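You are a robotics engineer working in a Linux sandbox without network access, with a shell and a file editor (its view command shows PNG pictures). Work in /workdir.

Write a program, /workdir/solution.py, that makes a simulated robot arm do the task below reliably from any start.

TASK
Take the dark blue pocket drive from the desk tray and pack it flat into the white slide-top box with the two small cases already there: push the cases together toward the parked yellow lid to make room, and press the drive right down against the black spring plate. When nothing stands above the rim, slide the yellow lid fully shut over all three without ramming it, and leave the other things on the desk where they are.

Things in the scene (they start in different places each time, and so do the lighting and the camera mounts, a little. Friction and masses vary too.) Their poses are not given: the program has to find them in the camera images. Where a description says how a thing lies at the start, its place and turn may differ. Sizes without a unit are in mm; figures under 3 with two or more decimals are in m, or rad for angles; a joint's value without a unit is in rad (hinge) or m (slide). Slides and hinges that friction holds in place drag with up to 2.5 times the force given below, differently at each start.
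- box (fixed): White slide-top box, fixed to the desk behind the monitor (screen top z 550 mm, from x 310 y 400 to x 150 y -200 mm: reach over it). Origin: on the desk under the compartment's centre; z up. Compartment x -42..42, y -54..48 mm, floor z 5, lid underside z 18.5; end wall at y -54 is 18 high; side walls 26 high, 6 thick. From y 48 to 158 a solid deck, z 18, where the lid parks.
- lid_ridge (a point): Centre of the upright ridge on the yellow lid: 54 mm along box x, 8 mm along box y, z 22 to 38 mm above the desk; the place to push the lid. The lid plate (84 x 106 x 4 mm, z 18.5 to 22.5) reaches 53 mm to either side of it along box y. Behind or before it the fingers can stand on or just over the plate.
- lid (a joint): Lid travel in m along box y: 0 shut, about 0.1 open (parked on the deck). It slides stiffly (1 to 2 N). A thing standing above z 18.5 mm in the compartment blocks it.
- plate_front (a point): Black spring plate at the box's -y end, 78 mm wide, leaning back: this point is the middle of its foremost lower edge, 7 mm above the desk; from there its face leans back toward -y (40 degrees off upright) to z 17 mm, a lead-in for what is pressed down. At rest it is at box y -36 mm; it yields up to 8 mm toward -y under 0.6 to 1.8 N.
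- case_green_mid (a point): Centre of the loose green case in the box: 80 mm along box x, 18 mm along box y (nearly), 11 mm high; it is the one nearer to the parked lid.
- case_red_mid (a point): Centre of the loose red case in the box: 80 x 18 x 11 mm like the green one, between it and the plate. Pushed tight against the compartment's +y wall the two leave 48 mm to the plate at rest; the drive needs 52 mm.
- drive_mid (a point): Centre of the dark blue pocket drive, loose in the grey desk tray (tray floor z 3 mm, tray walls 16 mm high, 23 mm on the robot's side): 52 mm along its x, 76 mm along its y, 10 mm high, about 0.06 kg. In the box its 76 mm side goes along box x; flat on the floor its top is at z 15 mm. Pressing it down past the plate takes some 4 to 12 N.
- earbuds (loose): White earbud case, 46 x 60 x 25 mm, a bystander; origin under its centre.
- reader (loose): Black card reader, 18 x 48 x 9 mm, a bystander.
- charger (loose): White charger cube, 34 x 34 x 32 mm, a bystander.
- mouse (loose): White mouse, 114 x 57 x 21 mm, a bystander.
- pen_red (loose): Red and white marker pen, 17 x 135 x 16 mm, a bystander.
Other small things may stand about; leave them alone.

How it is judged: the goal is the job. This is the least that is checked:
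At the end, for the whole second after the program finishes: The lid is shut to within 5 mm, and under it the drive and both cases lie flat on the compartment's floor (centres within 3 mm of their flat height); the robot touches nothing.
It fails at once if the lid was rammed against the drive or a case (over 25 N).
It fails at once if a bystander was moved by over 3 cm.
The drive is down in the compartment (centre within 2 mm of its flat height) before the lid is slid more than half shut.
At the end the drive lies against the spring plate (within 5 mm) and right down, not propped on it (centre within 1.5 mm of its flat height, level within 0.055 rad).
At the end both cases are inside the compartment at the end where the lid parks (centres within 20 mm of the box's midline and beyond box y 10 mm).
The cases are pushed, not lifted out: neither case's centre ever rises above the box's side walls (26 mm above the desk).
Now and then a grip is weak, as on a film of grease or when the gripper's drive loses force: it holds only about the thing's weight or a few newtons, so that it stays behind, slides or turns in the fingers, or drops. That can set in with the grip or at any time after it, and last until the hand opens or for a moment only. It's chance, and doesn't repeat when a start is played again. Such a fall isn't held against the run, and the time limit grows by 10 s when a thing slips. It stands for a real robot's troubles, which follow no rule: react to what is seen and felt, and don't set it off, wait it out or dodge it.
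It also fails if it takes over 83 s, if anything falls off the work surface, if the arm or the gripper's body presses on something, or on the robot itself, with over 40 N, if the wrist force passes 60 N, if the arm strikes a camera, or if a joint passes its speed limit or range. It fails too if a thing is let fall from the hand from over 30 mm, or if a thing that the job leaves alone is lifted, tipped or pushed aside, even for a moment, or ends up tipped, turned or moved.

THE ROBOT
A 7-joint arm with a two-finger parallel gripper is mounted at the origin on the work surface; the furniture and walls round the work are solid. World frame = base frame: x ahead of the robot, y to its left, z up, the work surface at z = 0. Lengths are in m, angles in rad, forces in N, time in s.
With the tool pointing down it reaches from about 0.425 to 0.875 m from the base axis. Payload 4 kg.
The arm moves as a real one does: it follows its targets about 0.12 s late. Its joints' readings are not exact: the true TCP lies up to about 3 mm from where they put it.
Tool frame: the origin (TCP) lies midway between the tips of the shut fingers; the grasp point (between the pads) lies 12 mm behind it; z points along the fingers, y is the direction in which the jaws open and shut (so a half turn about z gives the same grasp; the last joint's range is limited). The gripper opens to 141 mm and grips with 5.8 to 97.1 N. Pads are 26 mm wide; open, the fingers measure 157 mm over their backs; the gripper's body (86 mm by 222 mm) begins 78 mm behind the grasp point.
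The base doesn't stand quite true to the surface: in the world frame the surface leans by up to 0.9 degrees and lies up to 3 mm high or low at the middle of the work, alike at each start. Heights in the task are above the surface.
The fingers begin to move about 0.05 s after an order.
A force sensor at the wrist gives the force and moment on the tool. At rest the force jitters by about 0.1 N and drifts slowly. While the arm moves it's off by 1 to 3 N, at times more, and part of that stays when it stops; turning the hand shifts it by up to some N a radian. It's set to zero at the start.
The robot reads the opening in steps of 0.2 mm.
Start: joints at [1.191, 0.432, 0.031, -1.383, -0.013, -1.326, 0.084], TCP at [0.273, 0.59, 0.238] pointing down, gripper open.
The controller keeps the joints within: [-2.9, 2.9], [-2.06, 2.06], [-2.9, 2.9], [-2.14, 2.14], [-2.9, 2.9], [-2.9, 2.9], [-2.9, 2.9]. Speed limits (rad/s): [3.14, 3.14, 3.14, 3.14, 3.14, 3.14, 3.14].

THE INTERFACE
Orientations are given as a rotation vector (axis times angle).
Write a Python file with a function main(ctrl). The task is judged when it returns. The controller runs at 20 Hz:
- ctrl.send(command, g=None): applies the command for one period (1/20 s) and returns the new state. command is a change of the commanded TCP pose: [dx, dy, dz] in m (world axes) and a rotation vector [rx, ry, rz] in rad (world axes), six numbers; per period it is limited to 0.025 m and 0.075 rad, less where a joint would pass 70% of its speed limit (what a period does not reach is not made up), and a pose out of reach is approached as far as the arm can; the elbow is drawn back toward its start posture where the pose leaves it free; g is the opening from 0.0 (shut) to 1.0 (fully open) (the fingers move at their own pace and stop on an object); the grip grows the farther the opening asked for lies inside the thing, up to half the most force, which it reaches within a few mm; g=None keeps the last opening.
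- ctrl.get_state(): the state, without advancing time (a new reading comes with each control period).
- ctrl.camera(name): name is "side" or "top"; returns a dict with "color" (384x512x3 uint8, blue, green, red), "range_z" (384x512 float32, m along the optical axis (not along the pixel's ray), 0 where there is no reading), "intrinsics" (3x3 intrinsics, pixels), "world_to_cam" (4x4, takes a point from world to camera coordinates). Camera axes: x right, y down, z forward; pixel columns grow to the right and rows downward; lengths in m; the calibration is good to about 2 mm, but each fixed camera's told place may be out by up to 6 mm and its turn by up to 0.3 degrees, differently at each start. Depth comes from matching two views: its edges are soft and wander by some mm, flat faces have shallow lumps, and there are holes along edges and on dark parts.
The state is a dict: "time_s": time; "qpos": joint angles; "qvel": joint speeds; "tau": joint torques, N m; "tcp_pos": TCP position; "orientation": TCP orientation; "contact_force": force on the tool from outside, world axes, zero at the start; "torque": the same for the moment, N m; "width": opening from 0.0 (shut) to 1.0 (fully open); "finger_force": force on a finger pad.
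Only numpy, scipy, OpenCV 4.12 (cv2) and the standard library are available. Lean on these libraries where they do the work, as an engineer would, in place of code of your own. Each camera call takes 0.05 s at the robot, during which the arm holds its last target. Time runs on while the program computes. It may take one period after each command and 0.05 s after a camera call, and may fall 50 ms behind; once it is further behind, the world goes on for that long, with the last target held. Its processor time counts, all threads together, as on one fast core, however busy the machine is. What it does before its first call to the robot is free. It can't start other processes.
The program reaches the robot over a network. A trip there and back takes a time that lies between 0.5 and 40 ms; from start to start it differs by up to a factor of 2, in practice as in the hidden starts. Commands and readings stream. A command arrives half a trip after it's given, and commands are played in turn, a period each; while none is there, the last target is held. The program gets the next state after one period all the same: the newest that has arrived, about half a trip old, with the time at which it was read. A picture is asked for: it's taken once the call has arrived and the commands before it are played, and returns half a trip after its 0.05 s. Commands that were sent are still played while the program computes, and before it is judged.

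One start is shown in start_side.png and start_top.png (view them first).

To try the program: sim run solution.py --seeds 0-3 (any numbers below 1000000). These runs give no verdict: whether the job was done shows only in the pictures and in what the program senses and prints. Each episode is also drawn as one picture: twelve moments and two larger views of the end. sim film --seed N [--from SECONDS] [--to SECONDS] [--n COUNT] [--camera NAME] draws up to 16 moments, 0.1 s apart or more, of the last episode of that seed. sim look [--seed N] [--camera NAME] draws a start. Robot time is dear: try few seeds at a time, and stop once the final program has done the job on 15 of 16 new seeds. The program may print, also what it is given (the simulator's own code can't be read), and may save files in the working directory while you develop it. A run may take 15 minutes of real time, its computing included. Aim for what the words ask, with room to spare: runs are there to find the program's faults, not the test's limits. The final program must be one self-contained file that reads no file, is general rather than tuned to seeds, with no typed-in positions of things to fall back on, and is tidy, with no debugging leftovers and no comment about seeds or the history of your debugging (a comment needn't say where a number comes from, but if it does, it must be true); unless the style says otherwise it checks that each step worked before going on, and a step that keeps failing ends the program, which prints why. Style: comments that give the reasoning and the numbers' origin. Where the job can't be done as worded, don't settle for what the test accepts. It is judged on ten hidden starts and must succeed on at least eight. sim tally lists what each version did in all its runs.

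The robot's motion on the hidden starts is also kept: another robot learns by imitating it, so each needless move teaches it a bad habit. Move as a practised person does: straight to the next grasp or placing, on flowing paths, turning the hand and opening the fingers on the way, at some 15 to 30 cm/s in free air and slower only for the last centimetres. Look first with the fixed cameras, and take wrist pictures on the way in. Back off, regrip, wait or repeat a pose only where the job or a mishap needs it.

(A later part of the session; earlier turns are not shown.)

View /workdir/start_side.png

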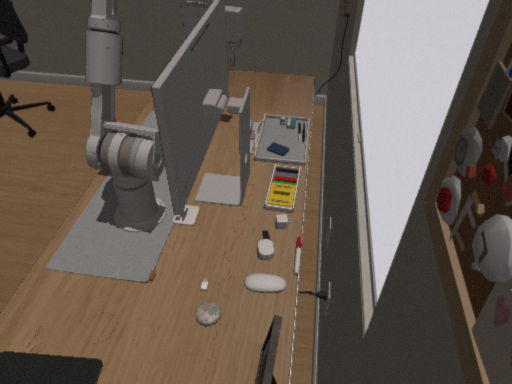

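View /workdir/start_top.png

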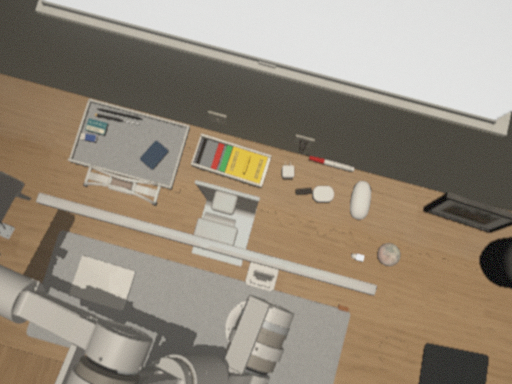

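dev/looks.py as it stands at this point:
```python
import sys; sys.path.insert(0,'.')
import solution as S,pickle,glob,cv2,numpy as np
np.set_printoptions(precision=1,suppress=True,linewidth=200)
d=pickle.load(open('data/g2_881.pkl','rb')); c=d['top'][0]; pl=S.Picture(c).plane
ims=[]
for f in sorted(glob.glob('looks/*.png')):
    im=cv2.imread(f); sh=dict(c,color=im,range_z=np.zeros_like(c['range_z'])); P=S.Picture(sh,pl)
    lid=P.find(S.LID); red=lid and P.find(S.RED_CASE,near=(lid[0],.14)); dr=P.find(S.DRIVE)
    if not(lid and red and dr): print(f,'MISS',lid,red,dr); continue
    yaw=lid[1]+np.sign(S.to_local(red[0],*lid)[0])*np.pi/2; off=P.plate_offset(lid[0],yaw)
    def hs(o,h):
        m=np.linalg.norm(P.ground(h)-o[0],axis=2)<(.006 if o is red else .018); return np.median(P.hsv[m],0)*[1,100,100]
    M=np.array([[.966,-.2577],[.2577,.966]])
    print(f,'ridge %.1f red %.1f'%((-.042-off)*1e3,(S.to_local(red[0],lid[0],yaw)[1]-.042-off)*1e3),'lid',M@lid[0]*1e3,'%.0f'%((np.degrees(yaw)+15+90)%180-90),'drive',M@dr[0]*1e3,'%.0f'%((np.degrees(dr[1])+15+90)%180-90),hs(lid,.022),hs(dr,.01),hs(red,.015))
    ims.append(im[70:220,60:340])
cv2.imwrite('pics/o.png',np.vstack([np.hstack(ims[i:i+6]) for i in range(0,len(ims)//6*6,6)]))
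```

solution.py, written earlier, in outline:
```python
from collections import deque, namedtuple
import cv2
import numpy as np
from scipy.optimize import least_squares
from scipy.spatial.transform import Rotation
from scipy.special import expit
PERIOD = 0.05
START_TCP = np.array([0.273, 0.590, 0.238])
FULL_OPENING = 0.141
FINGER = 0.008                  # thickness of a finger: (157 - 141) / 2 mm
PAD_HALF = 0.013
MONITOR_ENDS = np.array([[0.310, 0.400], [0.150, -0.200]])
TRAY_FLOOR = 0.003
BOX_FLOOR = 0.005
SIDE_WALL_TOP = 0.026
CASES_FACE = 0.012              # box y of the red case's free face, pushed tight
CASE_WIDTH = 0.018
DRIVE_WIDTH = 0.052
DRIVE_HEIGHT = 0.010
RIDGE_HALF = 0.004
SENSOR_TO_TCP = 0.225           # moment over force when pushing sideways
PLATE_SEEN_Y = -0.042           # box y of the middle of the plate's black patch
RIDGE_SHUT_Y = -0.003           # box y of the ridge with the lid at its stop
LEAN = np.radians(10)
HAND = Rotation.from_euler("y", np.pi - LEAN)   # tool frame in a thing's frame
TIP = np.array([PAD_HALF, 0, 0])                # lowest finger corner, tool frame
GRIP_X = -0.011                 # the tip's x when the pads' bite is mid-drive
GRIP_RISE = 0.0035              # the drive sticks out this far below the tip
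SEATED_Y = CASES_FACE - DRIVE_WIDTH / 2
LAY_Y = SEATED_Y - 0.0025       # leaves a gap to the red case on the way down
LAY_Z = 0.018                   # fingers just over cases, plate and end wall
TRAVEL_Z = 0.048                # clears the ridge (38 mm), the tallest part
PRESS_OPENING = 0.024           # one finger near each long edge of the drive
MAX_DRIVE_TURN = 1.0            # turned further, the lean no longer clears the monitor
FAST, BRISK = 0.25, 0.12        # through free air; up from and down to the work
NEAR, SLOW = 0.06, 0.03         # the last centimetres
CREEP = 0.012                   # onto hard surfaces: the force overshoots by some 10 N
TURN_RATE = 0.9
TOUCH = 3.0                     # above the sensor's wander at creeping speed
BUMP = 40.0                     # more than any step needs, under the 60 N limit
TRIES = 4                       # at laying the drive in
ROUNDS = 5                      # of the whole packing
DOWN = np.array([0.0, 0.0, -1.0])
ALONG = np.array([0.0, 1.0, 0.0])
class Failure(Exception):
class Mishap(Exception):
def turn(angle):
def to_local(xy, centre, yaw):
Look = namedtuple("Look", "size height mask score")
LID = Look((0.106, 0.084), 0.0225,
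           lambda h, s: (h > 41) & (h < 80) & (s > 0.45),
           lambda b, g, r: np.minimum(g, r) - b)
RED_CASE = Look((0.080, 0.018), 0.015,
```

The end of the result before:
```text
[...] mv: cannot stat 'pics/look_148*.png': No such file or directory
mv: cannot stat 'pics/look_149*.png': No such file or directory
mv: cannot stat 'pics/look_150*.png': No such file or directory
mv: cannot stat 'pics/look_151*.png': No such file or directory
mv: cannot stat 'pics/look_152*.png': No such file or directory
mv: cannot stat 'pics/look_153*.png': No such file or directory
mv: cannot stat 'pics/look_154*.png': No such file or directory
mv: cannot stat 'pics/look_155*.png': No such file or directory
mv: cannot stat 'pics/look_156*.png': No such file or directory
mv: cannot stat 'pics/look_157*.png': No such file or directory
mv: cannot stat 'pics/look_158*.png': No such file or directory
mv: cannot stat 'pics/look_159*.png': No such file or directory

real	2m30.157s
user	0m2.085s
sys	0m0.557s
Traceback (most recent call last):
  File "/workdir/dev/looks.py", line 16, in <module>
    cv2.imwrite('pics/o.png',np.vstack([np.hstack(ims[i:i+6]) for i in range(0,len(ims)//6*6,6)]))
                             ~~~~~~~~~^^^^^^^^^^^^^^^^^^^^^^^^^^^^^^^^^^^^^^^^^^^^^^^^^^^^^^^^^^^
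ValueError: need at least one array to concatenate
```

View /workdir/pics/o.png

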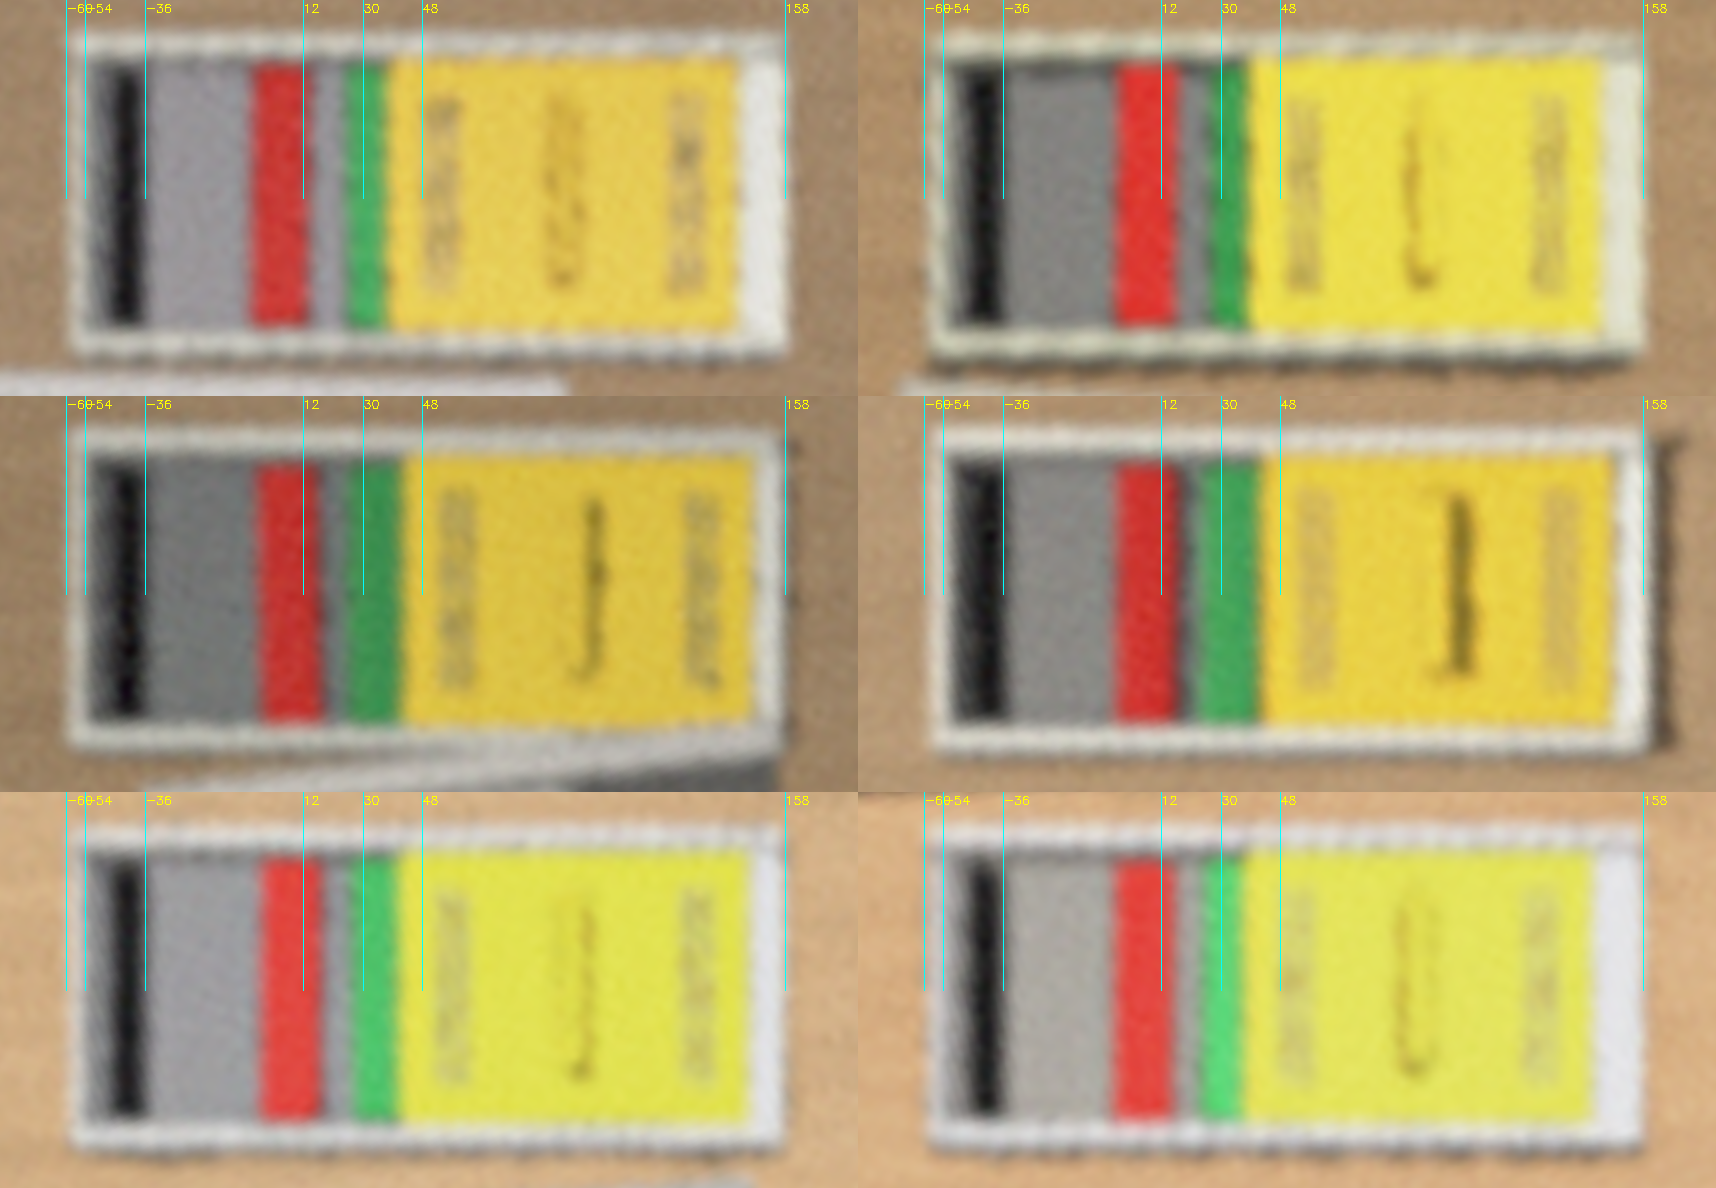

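```bash
cd /workdir; ls pics | grep look | wc -l; ls -tr pics | grep look | tail -3; i=100; for f in $(ls -tr pics | grep look | tail -60); do mv pics/$f looks/$i.png; i=$((i+1)); done; python3 dev/looks.py
```

View /workdir/pics/o.png

```text
61
look_60.png
look_61.png
look_62.png
looks/100.png MISS (array([0.4, 0. ]), np.float64(1.195182928640344)) (array([0.5, 0.1]), np.float64(2.7775034362907625)) None
looks/101.png ridge 88.1 red 6.7 lid [401.6 153.9] -0 drive [446.5 443.5] -11 [57.9 62.1 91.6] [211.3  39.1  43. ] [ 1.9 74.2 89.2]
looks/102.png ridge 92.6 red 2.2 lid [459.3  65.7] -1 drive [427.4 421.5] -2 [50.5 64.5 87.3] [211.9  32.4  34.7] [ 3.4 65.7 72.9]
looks/103.png ridge 93.0 red 4.3 lid [405.4 120.4] 4 drive [397.4 465.3] -4 [58.3 63.1 90.6] [210.6  41.4  45.6] [ 2.3 71.1 91.2]
looks/104.png ridge 91.3 red 2.1 lid [449.1 111.6] -4 drive [425.1 452.1] 13 [51.2 67.1 87.2] [210.6  39.4  34.9] [ 2.1 72.7 75.7]
looks/105.png ridge 90.2 red 5.1 lid [479.6  88.9] 1 drive [415.9 462.6] 5 [59.1 61.  90.6] [209.9  39.5  44.6] [ 3.5 63.6 91.6]
looks/106.png ridge 96.2 red 5.9 lid [420.3 132.1] -2 drive [391.6 515.6] 23 [49.2 69.3 56.4] [210.9  39.   36.6] [ 1.9 77.8 73.8]
looks/107.png ridge 90.3 red 2.5 lid [444.4 156.5] 4 drive [392.6 485.6] -6 [58.1 65.3 80. ] [211.2  40.9  38.2] [ 1.3 74.6 80. ]
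looks/108.png ridge 95.1 red 2.1 lid [445.6 122.4] -3 drive [418.1 458.6] 9 [55.4 65.3 89.5] [209.6  40.2  38.2] [ 1.7 75.2 86.7]
looks/109.png ridge 93.1 red 8.5 lid [394.8 153.6] -3 drive [397.2 411.2] 14 [57.8 61.  91.7] [210.9  40.2  41. ] [ 2.3 71.7 88.8]
looks/110.png ridge 88.8 red 5.0 lid [402.7 134.8] -2 drive [396.  445.8] -4 [46.4 71.1 84.2] [208.7  37.5  33.8] [ 2.2 77.5 78.1]
looks/111.png ridge 94.4 red 3.9 lid [447.7 145.7] 3 drive [389.4 443. ] -15 [44.9 72.1 78.2] [208.4  34.9  32.5] [ 1.6 74.7 50.7]
looks/112.png ridge 87.7 red 1.9 lid [430.9  99.6] -5 drive [407.5 449.4] -30 [49.9 69.9 86.3] [211.1  38.4  36.5] [ 1.8 77.6 81.4]
looks/113.png ridge 90.3 red 4.4 lid [449.2 135.8] -1 drive [419.8 432.3] -12 [58.2 59.5 86.1] [212.9  33.   42.4] [ 3.2 66.5 86.9]
looks/114.png ridge 92.7 red 2.4 lid [430.3  14.4] 2 drive [410.  413.2] 1 [58.6 62.8 84.2] [210.3  39.2  42.8] [ 2.9 68.8 84.4]
looks/115.png ridge 87.3 red 2.2 lid [444.9 135.2] 4 drive [395.3 454.9] 5 [59.4 63.2 85.4] [211.2  41.4  43. ] [ 2.1 72.8 85.6]
looks/116.png ridge 92.9 red 4.0 lid [430.6 194. ] 4 drive [427.5 455.9] 16 [58.9 59.9 87.7] [211.6  28.9  44.4] [ 4.2 67.7 88.6]
looks/117.png ridge 90.5 red 7.7 lid [458.1 143.7] -3 drive [427.5 503.5] -4 [47.8 71.3 84.7] [210.3  39.   36.9] [ 1.6 78.1 71.9]
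looks/118.png ridge 90.1 red 1.3 lid [406.2 177.6] -5 drive [403.9 453.5] 16 [48.9 70.4 81. ] [212.2  40.4  37.7] [ 1.8 76.  83.6]
looks/119.png ridge 92.6 red 2.0 lid [442.8 116.3] -3 drive [407.6 477.4] -33 [59.1 56.6 91.4] [212.2  27.9  44. ] [ 2.5 65.4 92.4]
looks/120.png ridge 92.0 red 1.5 lid [433.3  76.3] 2 drive [405.2 452.5] -16 [58.9 60.3 88.6] [211.5  41.3  45. ] [ 2.3 67.  89.2]
looks/121.png ridge 90.1 red 6.1 lid [447.6 167.5] 1 drive [416.4 451. ] -15 [50.8 66.7 87.5] [212.5  29.9  37.7] [ 3.6 71.4 76.9]
looks/122.png ridge 95.1 red 2.1 lid [461.2 177.9] -3 drive [394.8 465. ] -31 [48.4 65.  85.3] [212.5  26.3  40. ] [ 3.9 68.3 87.2]
looks/123.png ridge 89.6 red 5.7 lid [461.5 147.4] -5 drive [429.3 412.9] -1 [48.1 71.5 83.1] [210.8  36.6  30.6] [ 1.5 77.7 83.2]
looks/124.png ridge 91.4 red 3.2 lid [417.5 151.9] 4 drive [379.  424.6] 3 [57.4 63.7 91.1] [209.2  39.2  38.3] [ 2.  73.9 85.2]
looks/125.png ridge 88.1 red 5.3 lid [473.6 132.2] -5 drive [439. 476.] -13 [58.9 60.8 85.5] [209.5  24.1  41.5] [ 5.  68.9 85.5]
looks/126.png ridge 89.9 red 7.5 lid [429.9 123.5] 7 drive [419.  470.5] -14 [48.8 69.6 87.5] [210.9  39.3  39.8] [ 2.  75.4 87.8]
looks/127.png ridge 90.6 red 8.0 lid [449.7  71.1] 5 drive [429.8 439.7] 13 [46.8 66.3 86.9] [211.6  37.7  36.1] [ 2.8 71.4 81.9]
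looks/128.png ridge 89.1 red 7.8 lid [454.5  96.9] -0 drive [446.  449.6] 14 [47.9 70.2 78.3] [210.7  39.8  35. ] [ 1.9 75.  75.9]
looks/129.png ridge 95.2 red 3.4 lid [408.5 121.2] 3 drive [399.5 457.5] -6 [49.5 66.4 86.6] [210.4  38.6  35.4] [ 1.9 72.9 80.8]
looks/130.png ridge 94.1 red 4.8 lid [430.  181.3] -0 drive [406.9 533.9] -17 [57.5 60.4 87. ] [211.6  42.8  43.1] [ 2.4 68.4 88.5]
looks/131.png ridge 86.6 red 6.2 lid [458.4 119.3] -6 drive [447.7 409. ] 17 [58.7 63.5 81.1] [210.3  39.   35.6] [ 2.2 73.2 81.6]
looks/132.png ridge 94.1 red 8.5 lid [444.1 138.3] 3 drive [449.3 436.2] 13 [55.1 69.5 87.4] [210.7  36.6  36.7] [ 2.4 78.6 80.8]
looks/133.png ridge 91.9 red 7.0 lid [401.9 137.2] 2 drive [389.1 413.3] 4 [51.3 65.9 83.6] [213.6  25.3  41.4] [ 4.1 72.  82.9]
looks/134.png ridge 90.1 red 5.8 lid [438.3 149.5] 4 drive [392.2 401. ] 4 [52.3 66.1 88.7] [208.6  36.   39.9] [ 1.8 77.7 88.3]
looks/135.png ridge 88.8 red 5.9 lid [474.3 154.6] 5 drive [430.2 438.5] 27 [45.7 69.8 87.1] [209.4  23.   34.1] [ 3.6 74.8 82.6]
looks/136.png ridge 93.0 red 4.6 lid [423.8 122.3] -4 drive [426.4 473.4] 25 [58.3 61.3 85.9] [211.4  38.9  42.4] [ 3.7 69.  86.5]
looks/137.png ridge 92.2 red 7.4 lid [446.3 110.4] 2 drive [417.4 476.7] 20 [58.4 65.3 83.2] [210.   39.4  39.6] [ 2.7 72.3 83.8]
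looks/138.png ridge 94.0 red 3.9 lid [434.9 112.2] 5 drive [393.9 479.3] -9 [44.5 65.2 84.9] [214.3  23.6  37.9] [ 3.9 68.2 78.6]
looks/139.png ridge 93.8 red 1.5 lid [412.3 144.9] -7 drive [407.8 490.3] 14 [50.8 66.5 89.3] [212.1  31.5  40.8] [ 3.1 72.1 85.5]
looks/140.png ridge 93.7 red 2.8 lid [419.7 163.2] -4 drive [436.2 455.6] -36 [48.3 70.6 75.8] [210.9  40.   33.5] [ 1.2 76.4 72.7]
looks/141.png ridge 92.0 red 6.7 lid [410.2 164.3] -5 drive [401.2 447. ] -9 [46.6 72.  80.5] [207.3  34.5  32.4] [ 2.  77.5 70.9]
looks/142.png ridge 93.8 red 5.2 lid [431.5 149.5] 5 drive [415.5 455.9] 25 [57.1 61.9 90.7] [211.2  29.4  44.3] [ 4.4 70.  91.4]
looks/143.png ridge 91.4 red 3.1 lid [444.4 161.8] 2 drive [418.9 422.9] -7 [48.  67.6 87.7] [212.   28.5  36.5] [ 3.6 72.3 75.3]
looks/144.png ridge 90.1 red 2.9 lid [424.5 145.2] -5 drive [378.7 484.1] 11 [57.8 59.2 87.4] [212.8  25.6  44.5] [ 4.9 62.3 87.9]
looks/145.png ridge 88.0 red 2.9 lid [458.9 139.5] 4 drive [460.  440.9] 1 [58.6 64.3 80.3] [211.4  40.3  36.7] [ 1.8 74.4 80.4]
looks/146.png ridge 93.5 red 7.8 lid [418.9 150.2] -1 drive [395.2 470.4] 10 [47.6 66.9 85.4] [211.9  29.5  34.9] [ 3.4 71.3 75.3]
looks/147.png ridge 94.3 red 5.9 lid [401.1 140.3] 1 drive [380.9 439.6] -16 [52.5 66.8 88.1] [210.8  37.4  38.8] [ 1.8 75.3 85.3]
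looks/148.png ridge 88.7 red 4.9 lid [447.4 129. ] 2 drive [424.  464.5] 5 [52.8 65.4 91. ] [211.4  39.2  39.1] [ 2.6 69.6 89.6]
looks/149.png ridge 90.3 red 6.9 lid [408.6 130.4] 1 drive [435.3 423.4] -12 [54.5 66.8 89.4] [209.9  40.1  39.8] [ 1.7 72.2 85. ]
looks/150.png ridge 92.3 red 5.2 lid [408.8 153.8] -2 drive [417.5 472.6] 17 [58.3 65.5 84.1] [211.   41.1  42.8] [ 1.9 73.4 83.9]
looks/151.png ridge 90.9 red 1.2 lid [466.7 157.6] 2 drive [441.6 436.9] 7 [48.7 60.4 53.9] [212.5  24.1  34.9] [ 4.3 65.7 60.1]
looks/152.png ridge 92.8 red 7.8 lid [413.7 146.2] -1 drive [424.3 438.5] 35 [59.2 63.1 88.9] [208.6  37.9  41.2] [ 2.2 72.4 89.3]
looks/153.png ridge 90.9 red 8.4 lid [435.5 160.8] 4 drive [406.5 435.9] -10 [53.4 66.8 88.8] [212.1  28.7  39.1] [ 3.1 73.2 82.3]
looks/154.png ridge 94.7 red 4.1 lid [435.4 158.8] -5 drive [409.7 434.5] 13 [49.3 70.1 65. ] [211.   39.1  35.3] [ 1.6 77.3 75.1]
looks/155.png ridge 91.2 red 4.8 lid [463.8 183.7] -0 drive [413.9 430.8] 0 [57.2 65.1 76.1] [210.2  41.1  39.8] [ 2.  72.9 77.8]
looks/156.png ridge 87.3 red 7.0 lid [436.8 142.8] -6 drive [430.2 431.3] -5 [45.4 71.8 65.8] [210.7  35.8  33.9] [ 1.6 78.5 78. ]
looks/157.png ridge 90.7 red 3.7 lid [441.  171.1] -4 drive [418.6 448.6] 10 [51.1 69.2 84.6] [211.6  43.8  41.7] [ 1.5 75.6 85.4]
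looks/158.png ridge 92.2 red 4.7 lid [433.  138.2] -0 drive [413.4 444.4] 4 [54.3 63.7 89.7] [213.1  25.9  41.9] [ 4.7 66.2 77.4]
looks/159.png ridge 92.8 red 1.3 lid [424.4 126.6] -2 drive [391.8 428.5] 16 [51.3 67.7 89.8] [209.   36.   40.8] [ 2.6 72.5 90.3]
```

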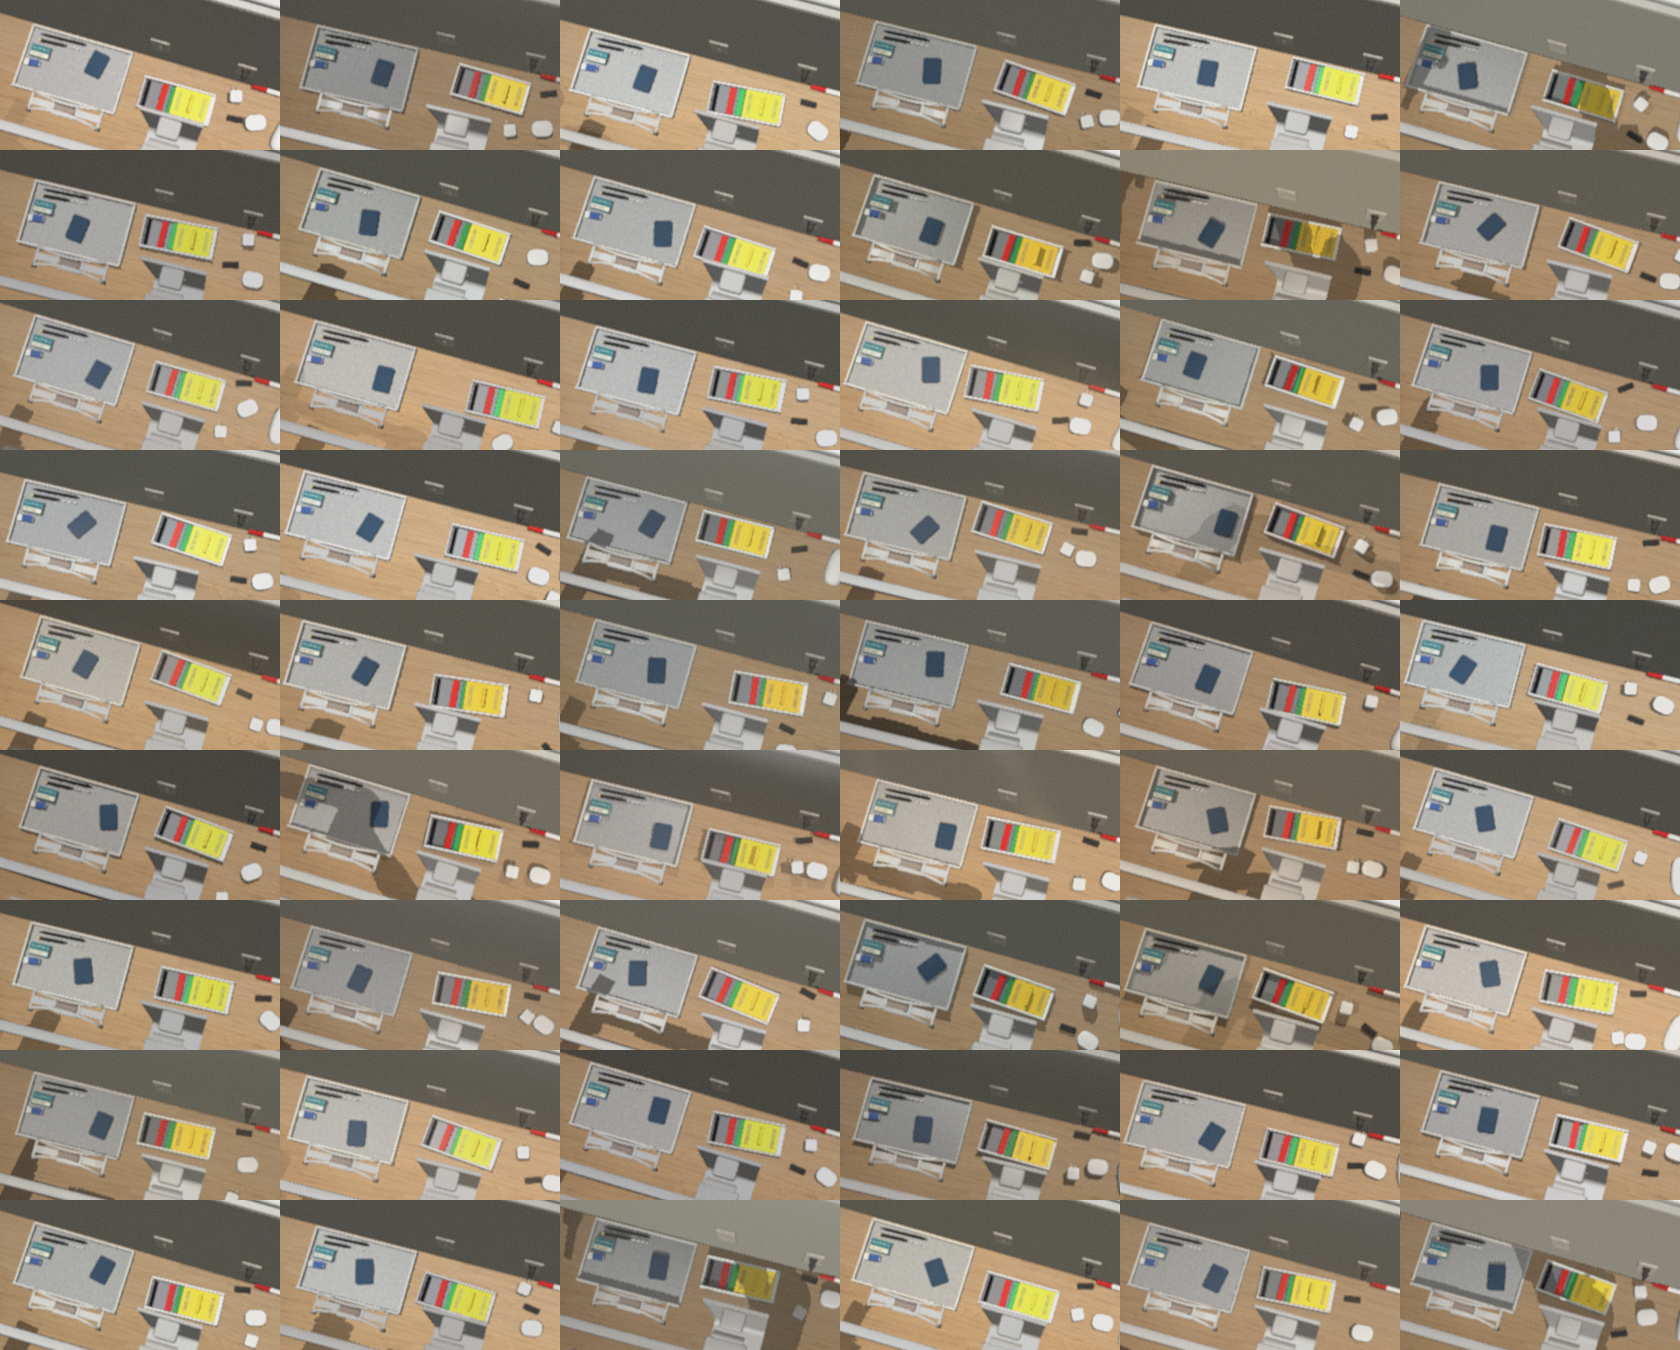

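```bash
cd /workdir; cat > dev/looks2.py <<'E'
import sys; sys.path.insert(0,'.')
import solution as S,pickle,glob,cv2,numpy as np
np.set_printoptions(precision=1,suppress=True,linewidth=200)
d=pickle.load(open('data/g2_881.pkl','rb')); c=d['top'][0]; pl=S.Picture(c).plane
L2=S.LID._replace(score=lambda b,g,r:(np.minimum(g,r)-b)/(np.maximum(g,r)+10))
D1=S.DRIVE._replace(mask=lambda h,s:(h>190)&(h<260)&(s>.14))
D2=D1._replace(score=lambda b,g,r:(b-r)/(b+r+30))
def view(im,P,o,h,size,others,s=2600):
    X,Y=np.meshgrid(np.arange(-.075,.075,1/s),np.arange(-.055,.055,1/s))
    xy=o[0]+np.stack([X,Y],-1)@S.turn(o[1]).as_matrix()[:2,:2].T
    Q=np.dstack([xy,xy@pl[:2]+pl[2]+h,np.ones_like(X)])@c['world_to_cam'].T
    uv=Q[...,:3]@c['intrinsics'].T; uv=(uv[...,:2]/uv[...,2:]).astype('f'); v=cv2.remap(im,uv[...,0],uv[...,1],cv2.INTER_CUBIC)
    for oo,col in zip(others,[(0,0,255),(255,255,0)]):
        cs=np.array([[1,1],[1,-1],[-1,-1],[-1,1]])*np.array(size)/2@S.turn(oo[1]).as_matrix()[:2,:2].T+oo[0]
        cv2.polylines(v,[((S.to_local(cs,*o)+[.075,.055])*s).astype(int)],True,col)
    return v
A=[];B=[]
for f in sorted(glob.glob('looks/*.png')):
    im=cv2.imread(f); P=S.Picture(dict(c,color=im,range_z=np.zeros_like(c['range_z'])),pl)
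    a,b,e,g=P.find(S.LID),P.find(L2),P.find(D1),P.find(D2)
    if e is None: print(f,'miss'); cv2.imwrite('pics/o2.png',cv2.resize(im[70:220,60:340],None,fx=4,fy=4)); continue
    da=np.r_[S.to_local(b[0],*a)*1e3,np.degrees(b[1]-a[1])]; de=np.r_[S.to_local(g[0],*e)*1e3,np.degrees(g[1]-e[1])]
    A.append((abs(da).max(),f,da,view(im,P,a,.0225,S.LID.size,[a,b]))); B.append((abs(de).max()+9*('100' in f),f,de,view(im,P,e,.008,S.DRIVE.size,[e,g])))
    if '100' in f: print(np.median(P.hsv[np.linalg.norm(P.ground(.01)-e[0],axis=2)<.018],0)*[1,100,100])
rows=[]
for Z in (A,B):
    Z.sort(key=lambda z:-z[0]); print([(z[1][6:9],z[2]) for z in Z[:8]],np.median([z[0] for z in Z]))
    rows+=[np.hstack([z[3] for z in Z[i:i+4]]) for i in (0,4)]
cv2.imwrite('pics/o.png',np.vstack(rows))
E
python3 dev/looks2.py
```

View /workdir/pics/o.png

```text
[212.7  21.7  44.9]
[('106', array([ 0.9,  0.2, -0.4])), ('154', array([ 0.7,  0.4, -0. ])), ('111', array([ 0.7,  0.6, -0.1])), ('146', array([ 0.6, -0.2, -0. ])), ('133', array([ 0.5, -0. ,  0. ])), ('117', array([ 0.5, -0. , -0. ])), ('138', array([ 0.5, -0.1, -0. ])), ('141', array([ 0.5, -0.2,  0. ]))] 0.2530819746943854
[('100', array([0.1, 0.1, 0.1])), ('157', array([0.2, 0.6, 0. ])), ('140', array([ 0.3,  0.5, -0. ])), ('146', array([ 0.4,  0. , -0.1])), ('108', array([ 0.1,  0.3, -0. ])), ('102', array([0.2, 0.3, 0. ])), ('110', array([ 0.1,  0.3, -0. ])), ('148', array([ 0.3,  0.2, -0. ]))] 0.21844338239339245
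```

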